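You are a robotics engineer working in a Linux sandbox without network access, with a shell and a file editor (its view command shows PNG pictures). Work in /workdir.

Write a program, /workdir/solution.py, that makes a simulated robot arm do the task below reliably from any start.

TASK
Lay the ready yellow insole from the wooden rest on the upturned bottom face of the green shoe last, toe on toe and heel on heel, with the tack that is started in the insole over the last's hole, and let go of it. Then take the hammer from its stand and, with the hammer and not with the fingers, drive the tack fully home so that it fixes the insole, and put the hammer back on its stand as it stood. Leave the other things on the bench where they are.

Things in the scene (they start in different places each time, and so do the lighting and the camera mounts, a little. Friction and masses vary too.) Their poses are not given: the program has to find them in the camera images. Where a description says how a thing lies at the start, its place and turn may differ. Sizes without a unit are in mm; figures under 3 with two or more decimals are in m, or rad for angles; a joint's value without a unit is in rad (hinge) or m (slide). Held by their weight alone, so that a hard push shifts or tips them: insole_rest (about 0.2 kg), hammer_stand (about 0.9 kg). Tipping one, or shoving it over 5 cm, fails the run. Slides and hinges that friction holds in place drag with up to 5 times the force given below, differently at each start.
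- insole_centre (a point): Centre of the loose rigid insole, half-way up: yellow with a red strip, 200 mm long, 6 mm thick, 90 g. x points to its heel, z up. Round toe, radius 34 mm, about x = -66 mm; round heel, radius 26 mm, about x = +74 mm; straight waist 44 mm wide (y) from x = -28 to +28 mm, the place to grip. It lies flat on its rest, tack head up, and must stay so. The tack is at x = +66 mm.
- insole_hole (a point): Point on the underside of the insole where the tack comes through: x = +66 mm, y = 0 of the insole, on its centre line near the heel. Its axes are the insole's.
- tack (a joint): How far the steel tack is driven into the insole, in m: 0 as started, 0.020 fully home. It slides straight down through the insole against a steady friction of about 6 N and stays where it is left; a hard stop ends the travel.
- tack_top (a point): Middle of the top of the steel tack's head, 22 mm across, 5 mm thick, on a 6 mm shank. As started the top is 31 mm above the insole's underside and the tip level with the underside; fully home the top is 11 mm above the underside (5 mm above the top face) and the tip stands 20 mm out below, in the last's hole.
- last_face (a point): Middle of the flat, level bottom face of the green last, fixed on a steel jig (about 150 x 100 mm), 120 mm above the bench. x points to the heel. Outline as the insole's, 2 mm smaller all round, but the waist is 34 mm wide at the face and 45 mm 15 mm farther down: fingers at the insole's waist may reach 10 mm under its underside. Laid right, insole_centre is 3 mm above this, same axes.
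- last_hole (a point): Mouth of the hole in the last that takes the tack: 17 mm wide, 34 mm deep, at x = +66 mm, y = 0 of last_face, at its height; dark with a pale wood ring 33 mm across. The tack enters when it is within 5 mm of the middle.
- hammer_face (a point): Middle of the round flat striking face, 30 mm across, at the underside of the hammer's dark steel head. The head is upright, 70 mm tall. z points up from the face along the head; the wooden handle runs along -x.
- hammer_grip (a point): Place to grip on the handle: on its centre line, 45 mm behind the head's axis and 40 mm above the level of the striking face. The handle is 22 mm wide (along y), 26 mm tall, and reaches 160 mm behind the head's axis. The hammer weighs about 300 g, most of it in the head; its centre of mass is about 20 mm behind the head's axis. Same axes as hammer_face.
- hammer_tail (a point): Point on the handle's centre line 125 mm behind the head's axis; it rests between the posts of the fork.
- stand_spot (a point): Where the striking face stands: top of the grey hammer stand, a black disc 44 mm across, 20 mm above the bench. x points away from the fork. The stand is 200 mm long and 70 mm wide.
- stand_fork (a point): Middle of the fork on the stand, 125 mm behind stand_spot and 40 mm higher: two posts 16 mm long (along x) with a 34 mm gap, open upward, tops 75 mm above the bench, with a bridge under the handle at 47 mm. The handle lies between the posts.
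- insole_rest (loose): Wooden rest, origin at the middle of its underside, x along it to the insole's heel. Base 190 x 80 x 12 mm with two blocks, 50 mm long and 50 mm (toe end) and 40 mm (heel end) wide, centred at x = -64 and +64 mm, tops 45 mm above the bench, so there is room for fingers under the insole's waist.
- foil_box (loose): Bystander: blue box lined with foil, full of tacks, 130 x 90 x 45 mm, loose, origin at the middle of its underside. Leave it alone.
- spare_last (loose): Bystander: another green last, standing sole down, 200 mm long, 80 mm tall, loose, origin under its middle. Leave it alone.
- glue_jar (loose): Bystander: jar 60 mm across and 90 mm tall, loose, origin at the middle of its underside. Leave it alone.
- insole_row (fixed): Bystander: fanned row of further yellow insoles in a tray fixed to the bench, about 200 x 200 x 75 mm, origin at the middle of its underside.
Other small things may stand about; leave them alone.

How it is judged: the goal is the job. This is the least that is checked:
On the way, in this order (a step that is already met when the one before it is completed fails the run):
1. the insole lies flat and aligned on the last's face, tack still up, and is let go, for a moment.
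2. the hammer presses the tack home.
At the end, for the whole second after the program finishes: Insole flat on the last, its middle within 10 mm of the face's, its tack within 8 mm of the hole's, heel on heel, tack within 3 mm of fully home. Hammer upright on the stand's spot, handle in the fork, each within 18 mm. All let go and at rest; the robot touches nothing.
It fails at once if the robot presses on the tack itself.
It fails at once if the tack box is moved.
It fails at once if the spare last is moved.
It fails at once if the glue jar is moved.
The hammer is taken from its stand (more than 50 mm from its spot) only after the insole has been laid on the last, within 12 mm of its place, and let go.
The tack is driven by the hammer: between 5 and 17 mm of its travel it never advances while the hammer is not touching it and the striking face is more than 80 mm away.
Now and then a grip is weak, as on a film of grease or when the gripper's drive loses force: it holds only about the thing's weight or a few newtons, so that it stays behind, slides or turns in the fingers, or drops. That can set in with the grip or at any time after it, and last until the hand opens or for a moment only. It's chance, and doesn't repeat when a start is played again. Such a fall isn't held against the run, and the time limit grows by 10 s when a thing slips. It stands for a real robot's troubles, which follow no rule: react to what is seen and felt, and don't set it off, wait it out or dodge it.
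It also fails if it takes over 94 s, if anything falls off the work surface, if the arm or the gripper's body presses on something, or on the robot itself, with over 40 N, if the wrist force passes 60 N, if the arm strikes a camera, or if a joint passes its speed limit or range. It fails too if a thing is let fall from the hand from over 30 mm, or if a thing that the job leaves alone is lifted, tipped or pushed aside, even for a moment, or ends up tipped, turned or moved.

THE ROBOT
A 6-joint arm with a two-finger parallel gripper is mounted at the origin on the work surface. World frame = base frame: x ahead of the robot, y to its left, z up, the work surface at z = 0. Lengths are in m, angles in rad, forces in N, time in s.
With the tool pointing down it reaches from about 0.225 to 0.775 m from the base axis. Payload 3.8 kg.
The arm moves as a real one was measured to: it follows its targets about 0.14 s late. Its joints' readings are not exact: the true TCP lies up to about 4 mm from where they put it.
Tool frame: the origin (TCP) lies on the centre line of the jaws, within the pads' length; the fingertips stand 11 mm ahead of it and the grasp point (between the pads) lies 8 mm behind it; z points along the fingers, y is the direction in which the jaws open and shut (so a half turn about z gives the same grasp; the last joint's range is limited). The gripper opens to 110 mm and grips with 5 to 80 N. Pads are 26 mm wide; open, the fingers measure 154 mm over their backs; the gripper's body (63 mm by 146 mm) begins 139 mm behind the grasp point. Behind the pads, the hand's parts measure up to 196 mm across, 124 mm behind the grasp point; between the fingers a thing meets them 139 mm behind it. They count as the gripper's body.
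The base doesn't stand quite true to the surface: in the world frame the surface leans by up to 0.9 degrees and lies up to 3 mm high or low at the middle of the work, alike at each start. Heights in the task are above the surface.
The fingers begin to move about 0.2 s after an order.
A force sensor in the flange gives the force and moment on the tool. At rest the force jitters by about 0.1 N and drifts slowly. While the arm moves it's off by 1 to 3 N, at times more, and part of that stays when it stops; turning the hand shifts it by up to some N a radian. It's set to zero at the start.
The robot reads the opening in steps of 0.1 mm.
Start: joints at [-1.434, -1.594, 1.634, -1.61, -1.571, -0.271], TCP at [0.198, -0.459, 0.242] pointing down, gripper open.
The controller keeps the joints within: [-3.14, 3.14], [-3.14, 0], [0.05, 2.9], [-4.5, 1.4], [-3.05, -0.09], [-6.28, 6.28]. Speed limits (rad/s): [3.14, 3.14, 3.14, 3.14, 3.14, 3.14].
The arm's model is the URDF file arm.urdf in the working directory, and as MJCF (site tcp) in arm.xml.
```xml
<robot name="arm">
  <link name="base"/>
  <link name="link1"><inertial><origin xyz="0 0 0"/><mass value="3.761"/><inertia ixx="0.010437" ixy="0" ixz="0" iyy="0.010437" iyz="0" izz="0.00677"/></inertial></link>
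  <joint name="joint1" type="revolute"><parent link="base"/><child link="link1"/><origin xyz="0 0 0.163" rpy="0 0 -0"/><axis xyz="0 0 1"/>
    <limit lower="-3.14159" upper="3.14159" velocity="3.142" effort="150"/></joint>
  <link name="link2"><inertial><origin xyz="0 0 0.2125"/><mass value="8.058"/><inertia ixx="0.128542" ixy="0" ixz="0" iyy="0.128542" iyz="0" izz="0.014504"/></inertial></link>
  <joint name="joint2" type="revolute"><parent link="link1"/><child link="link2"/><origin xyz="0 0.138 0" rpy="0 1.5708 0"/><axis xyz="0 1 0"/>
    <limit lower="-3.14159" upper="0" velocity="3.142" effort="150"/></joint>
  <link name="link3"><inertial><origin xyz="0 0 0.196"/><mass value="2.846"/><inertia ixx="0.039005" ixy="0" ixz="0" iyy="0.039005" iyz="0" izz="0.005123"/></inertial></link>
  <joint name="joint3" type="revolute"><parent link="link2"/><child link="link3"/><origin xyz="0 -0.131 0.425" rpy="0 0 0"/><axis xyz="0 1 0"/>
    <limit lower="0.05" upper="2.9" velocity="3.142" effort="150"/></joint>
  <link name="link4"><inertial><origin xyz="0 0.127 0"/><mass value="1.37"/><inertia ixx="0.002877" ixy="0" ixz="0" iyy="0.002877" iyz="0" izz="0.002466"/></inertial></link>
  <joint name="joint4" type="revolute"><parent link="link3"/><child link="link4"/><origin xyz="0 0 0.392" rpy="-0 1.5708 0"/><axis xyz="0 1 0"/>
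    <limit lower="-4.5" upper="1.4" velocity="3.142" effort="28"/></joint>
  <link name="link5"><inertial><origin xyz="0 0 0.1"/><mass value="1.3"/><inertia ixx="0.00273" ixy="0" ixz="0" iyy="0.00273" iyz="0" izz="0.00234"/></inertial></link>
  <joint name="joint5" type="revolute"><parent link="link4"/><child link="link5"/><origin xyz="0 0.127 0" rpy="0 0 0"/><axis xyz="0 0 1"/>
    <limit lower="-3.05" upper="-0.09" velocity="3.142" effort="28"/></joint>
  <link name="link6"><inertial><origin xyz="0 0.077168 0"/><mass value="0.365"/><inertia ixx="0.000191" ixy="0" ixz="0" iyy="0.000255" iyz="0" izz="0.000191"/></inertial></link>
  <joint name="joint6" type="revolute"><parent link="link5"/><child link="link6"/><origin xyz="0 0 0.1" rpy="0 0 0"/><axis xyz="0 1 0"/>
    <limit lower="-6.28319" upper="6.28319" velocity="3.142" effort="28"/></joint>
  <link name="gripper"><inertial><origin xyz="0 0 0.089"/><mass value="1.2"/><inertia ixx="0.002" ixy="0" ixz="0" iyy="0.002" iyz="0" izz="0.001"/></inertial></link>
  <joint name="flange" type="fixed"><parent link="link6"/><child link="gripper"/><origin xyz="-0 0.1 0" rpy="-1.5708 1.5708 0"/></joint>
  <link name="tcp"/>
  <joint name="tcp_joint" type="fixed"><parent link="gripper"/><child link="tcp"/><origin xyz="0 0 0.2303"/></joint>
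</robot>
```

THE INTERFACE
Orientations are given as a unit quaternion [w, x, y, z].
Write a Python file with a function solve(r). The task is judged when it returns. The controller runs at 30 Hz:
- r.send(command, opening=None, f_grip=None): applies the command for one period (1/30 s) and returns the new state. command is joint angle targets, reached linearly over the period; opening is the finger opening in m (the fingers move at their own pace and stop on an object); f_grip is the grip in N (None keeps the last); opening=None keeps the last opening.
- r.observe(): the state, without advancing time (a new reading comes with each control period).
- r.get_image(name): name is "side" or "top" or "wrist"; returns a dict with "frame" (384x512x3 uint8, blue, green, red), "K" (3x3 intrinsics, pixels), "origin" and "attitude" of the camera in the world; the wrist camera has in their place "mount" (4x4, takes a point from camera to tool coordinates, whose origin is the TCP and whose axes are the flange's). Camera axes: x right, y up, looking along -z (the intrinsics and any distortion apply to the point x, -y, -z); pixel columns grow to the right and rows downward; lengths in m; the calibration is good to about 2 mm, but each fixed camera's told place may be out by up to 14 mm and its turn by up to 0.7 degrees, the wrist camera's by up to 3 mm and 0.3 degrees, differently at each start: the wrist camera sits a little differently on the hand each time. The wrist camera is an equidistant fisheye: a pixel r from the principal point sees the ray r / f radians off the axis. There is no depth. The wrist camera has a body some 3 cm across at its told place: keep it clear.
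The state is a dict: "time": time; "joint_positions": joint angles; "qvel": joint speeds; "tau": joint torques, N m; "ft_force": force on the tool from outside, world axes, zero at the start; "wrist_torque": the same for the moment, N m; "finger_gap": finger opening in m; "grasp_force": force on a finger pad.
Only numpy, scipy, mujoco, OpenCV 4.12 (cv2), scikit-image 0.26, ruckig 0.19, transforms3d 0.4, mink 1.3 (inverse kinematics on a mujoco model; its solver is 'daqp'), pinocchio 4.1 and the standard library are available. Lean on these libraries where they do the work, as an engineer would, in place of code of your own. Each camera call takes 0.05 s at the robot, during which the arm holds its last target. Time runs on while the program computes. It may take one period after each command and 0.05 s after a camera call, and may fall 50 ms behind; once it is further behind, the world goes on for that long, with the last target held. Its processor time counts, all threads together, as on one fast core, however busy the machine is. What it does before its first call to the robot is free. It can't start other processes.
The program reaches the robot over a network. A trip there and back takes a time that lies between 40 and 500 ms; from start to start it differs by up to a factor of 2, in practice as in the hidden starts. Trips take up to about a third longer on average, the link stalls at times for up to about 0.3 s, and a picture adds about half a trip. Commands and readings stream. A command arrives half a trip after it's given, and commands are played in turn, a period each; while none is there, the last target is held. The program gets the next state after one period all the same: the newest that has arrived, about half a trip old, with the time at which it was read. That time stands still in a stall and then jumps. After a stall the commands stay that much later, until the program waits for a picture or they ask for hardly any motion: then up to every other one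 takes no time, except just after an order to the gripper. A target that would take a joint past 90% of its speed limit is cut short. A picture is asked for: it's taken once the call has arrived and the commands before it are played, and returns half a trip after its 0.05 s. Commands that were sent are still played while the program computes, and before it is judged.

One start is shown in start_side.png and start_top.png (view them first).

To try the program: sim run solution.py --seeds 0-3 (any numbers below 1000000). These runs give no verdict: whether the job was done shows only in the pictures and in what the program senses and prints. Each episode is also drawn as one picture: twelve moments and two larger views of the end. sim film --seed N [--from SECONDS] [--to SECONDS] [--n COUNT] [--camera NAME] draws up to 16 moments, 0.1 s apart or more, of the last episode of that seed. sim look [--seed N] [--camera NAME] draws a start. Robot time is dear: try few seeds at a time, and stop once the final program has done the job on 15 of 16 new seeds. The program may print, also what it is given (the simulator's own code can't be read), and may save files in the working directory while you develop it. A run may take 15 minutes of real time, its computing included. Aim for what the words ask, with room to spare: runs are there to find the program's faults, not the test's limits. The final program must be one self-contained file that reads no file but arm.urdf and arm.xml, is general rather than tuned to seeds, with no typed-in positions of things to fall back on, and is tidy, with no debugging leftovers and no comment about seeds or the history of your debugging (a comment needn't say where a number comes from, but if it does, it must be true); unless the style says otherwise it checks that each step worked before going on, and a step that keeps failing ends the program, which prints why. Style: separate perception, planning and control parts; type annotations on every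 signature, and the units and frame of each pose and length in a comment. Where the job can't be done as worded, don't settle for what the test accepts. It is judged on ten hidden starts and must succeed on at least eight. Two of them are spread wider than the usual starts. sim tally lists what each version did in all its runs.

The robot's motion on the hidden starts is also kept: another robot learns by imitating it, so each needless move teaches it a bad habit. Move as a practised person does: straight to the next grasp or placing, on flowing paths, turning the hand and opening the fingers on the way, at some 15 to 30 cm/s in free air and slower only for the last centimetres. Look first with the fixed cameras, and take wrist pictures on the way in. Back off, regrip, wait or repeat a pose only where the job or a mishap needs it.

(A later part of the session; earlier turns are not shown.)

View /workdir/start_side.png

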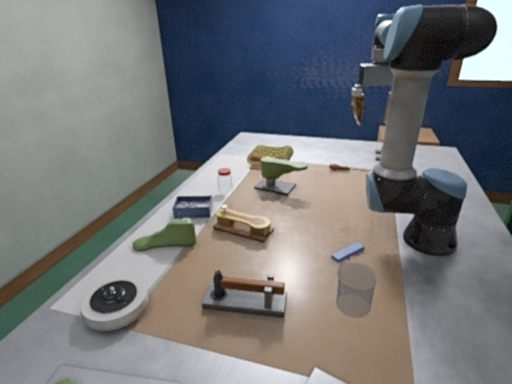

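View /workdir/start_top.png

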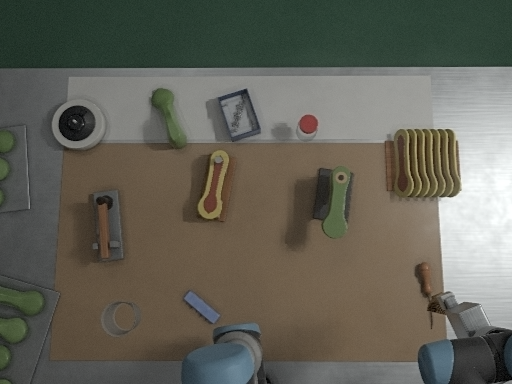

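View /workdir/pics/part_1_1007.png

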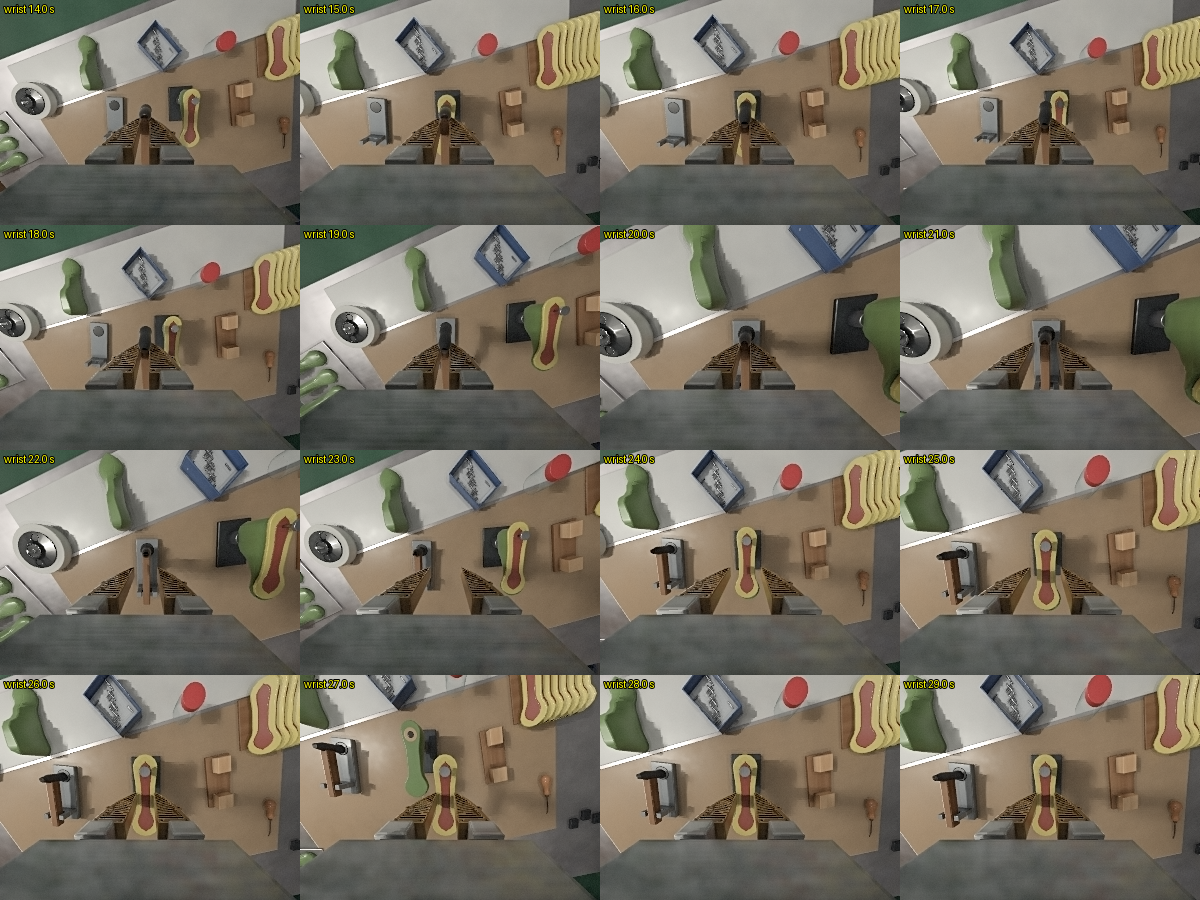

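```bash
cd /workdir && sim run solution.py --seeds 1008-1011
```

```text
seed 1008: ran (29.98 s, 0.22 s of it while the program computed)
  peaks (forces smoothed over 0.04 s; joint_speed as a share of its limit): {'wrist_N': 20.48, 'joint_speed': 0.22}
  printed:
    The tack is seen -1.5 mm from home; stop felt: True.
    Done: the insole is tacked to the last and the hammer is on its stand.
seed 1009: ran (30.58 s, 0.17 s of it while the program computed)
  peaks (forces smoothed over 0.04 s; joint_speed as a share of its limit): {'wrist_N': 22.64, 'joint_speed': 0.22}
  printed:
    The tack is seen -0.1 mm from home; stop felt: True.
    Done: the insole is tacked to the last and the hammer is on its stand.
seed 1010: ran (26.07 s, 0.18 s of it while the program computed)
  peaks (forces smoothed over 0.04 s; joint_speed as a share of its limit): {'wrist_N': 19.89, 'joint_speed': 0.21}
  printed:
    The tack is seen -0.4 mm from home; stop felt: True.
    Done: the insole is tacked to the last and the hammer is on its stand.
seed 1011: ran (25.53 s, 0.17 s of it while the program computed)
  peaks (forces smoothed over 0.04 s; joint_speed as a share of its limit): {'wrist_N': 21.71, 'joint_speed': 0.35}
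  printed:
    The tack is seen -2.3 mm from home; stop felt: True.
    Done: the insole is tacked to the last and the hammer is on its stand.
seed 1008 drawn, picture: /workdir/pics/film_47_1008.png
seed 1009 drawn, picture: /workdir/pics/film_47_1009.png
seed 1010 drawn, picture: /workdir/pics/film_47_1010.png
seed 1011 drawn, picture: /workdir/pics/film_47_1011.png
4 run
```

```bash
cd /workdir && sim run solution.py --seeds 217,249,257,324
```

```text
seed 217: ran (28.96 s, 0.22 s of it while the program computed)
  peaks (forces smoothed over 0.04 s; joint_speed as a share of its limit): {'wrist_N': 29.49, 'joint_speed': 0.26}
  printed:
    The tack is seen -0.2 mm from home; stop felt: True.
    Done: the insole is tacked to the last and the hammer is on its stand.
seed 249: ran (25.64 s, 0.25 s of it while the program computed)
  peaks (forces smoothed over 0.04 s; joint_speed as a share of its limit): {'wrist_N': 21.32, 'joint_speed': 0.25}
  printed:
    The tack is seen -0.9 mm from home; stop felt: True.
    Done: the insole is tacked to the last and the hammer is on its stand.
seed 257: ran (30.56 s, 0.21 s of it while the program computed)
  peaks (forces smoothed over 0.04 s; joint_speed as a share of its limit): {'wrist_N': 17.29, 'joint_speed': 0.22}
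  printed:
    The tack is seen -0.2 mm from home; stop felt: True.
    Done: the insole is tacked to the last and the hammer is on its stand.
seed 324: ran (24.71 s, 0.27 s of it while the program computed)
  peaks (forces smoothed over 0.04 s; joint_speed as a share of its limit): {'wrist_N': 20.02, 'joint_speed': 0.22}
  printed:
    The tack is seen -0.2 mm from home; stop felt: True.
    Done: the insole is tacked to the last and the hammer is on its stand.
seed 217 drawn, picture: /workdir/pics/film_51_217.png
seed 249 drawn, picture: /workdir/pics/film_51_249.png
seed 257 drawn, picture: /workdir/pics/film_51_257.png
seed 324 drawn, picture: /workdir/pics/film_51_324.png
4 run
```

```bash
cd /workdir && python - <<'E'
import cv2,glob,numpy as np
fs=[f for k in (39,43,47,51) for f in sorted(glob.glob(f'pics/film_{k}_*.png'))];o=[]
for f in fs:
    im=cv2.imread(f)[675:];im=np.hstack([im[100:340,130:600],im[100:340,720:1100]])
    o.append(cv2.putText(im.copy(),f.split('_')[-1][:-4],(5,22),0,.7,(0,255,255),2))
cv2.imwrite('v.png',np.vstack([np.hstack(o[i:i+2]) for i in range(0,16,2)]));print(len(fs))
import ast,re
s=open('solution.py').read();t=ast.parse(s)
for n in ast.walk(t):
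    if isinstance(n,ast.FunctionDef):
        if n.returns is None or any(a.annotation is None and a.arg!='self' for a in n.args.args): print('untyped',n.name)
names={n.name for n in ast.walk(t) if isinstance(n,(ast.FunctionDef,ast.ClassDef))}|{n.id for n in ast.walk(t) if isinstance(n,ast.Name)}|{a.asname or a.name for n in ast.walk(t) if isinstance(n,(ast.Import,ast.ImportFrom)) for a in n.names}
print('once:',[n for n in names if len(re.findall(r'\b'+n+r'\b',s))==1 and n not in dir(__builtins__)],max(map(len,s.splitlines())))
E
grep -n -i "seed" solution.py; sim tally | tail -3
```

View /workdir/v.png

```text
16
once: ['__iter__', 'solve', 'annotations'] 100
371:    seeds = view.to_plane(float(stride) * np.c_[columns, rows], height + anchor[2])[:, :2]
372:    distance = np.linalg.norm(seeds, axis=1)
373:    seeds = seeds[(distance > 0.22) & (distance < 0.80) & (seeds[:, 0] > 0.45 * distance)]
374:    if not len(seeds):
376:    seeds = seeds[::1 + len(seeds) // 900]
377:    yaws = np.tile(np.radians(np.arange(0, 360, 12)), len(seeds))
378:    places = np.c_[np.repeat(seeds, 30, 0) - anchor[0] * np.c_[np.cos(yaws), np.sin(yaws)], yaws]
version 9, dev.py: 3 runs, on seeds 8,10,13; peak wrist force 39 N, highest fall 140 mm, largest shift of a thing to be left alone 0 mm
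version 10, dev.py: 1 runs, on seeds 10; peak wrist force 22 N, highest fall 118 mm, largest shift of a thing to be left alone 0 mm
version 11, solution.py as it stands: 16 runs, on seeds 217,249,257,324,1000-1011; peak wrist force 30 N, highest fall 0 mm, largest shift of a thing to be left alone 0 mm
```

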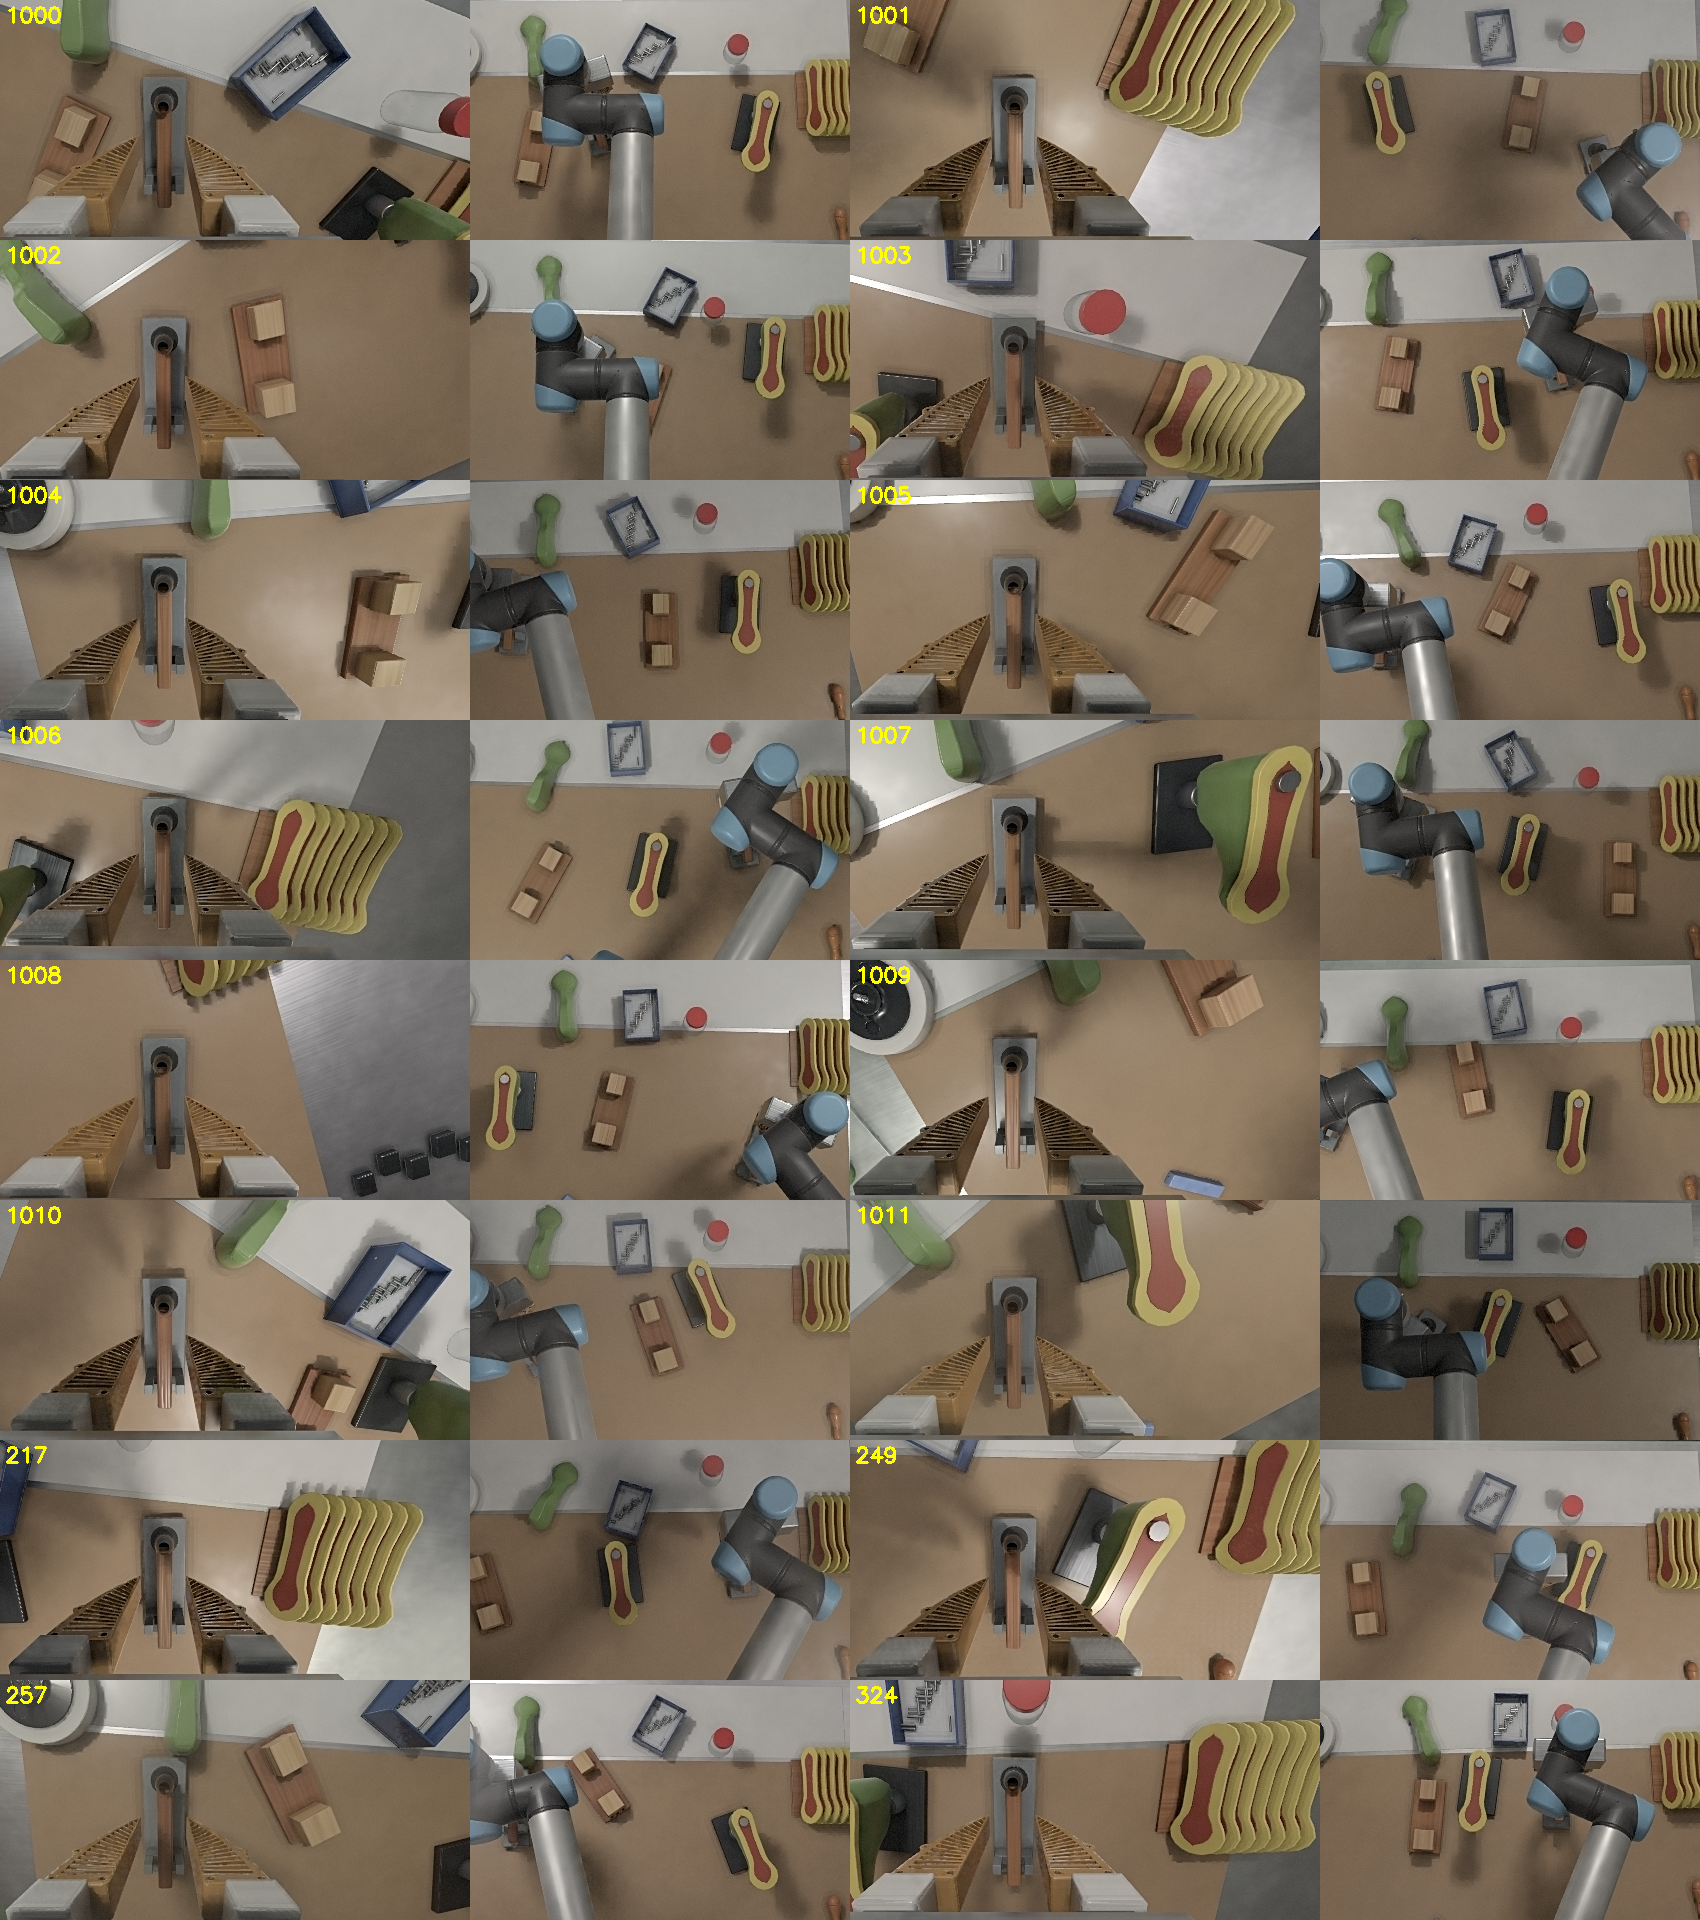

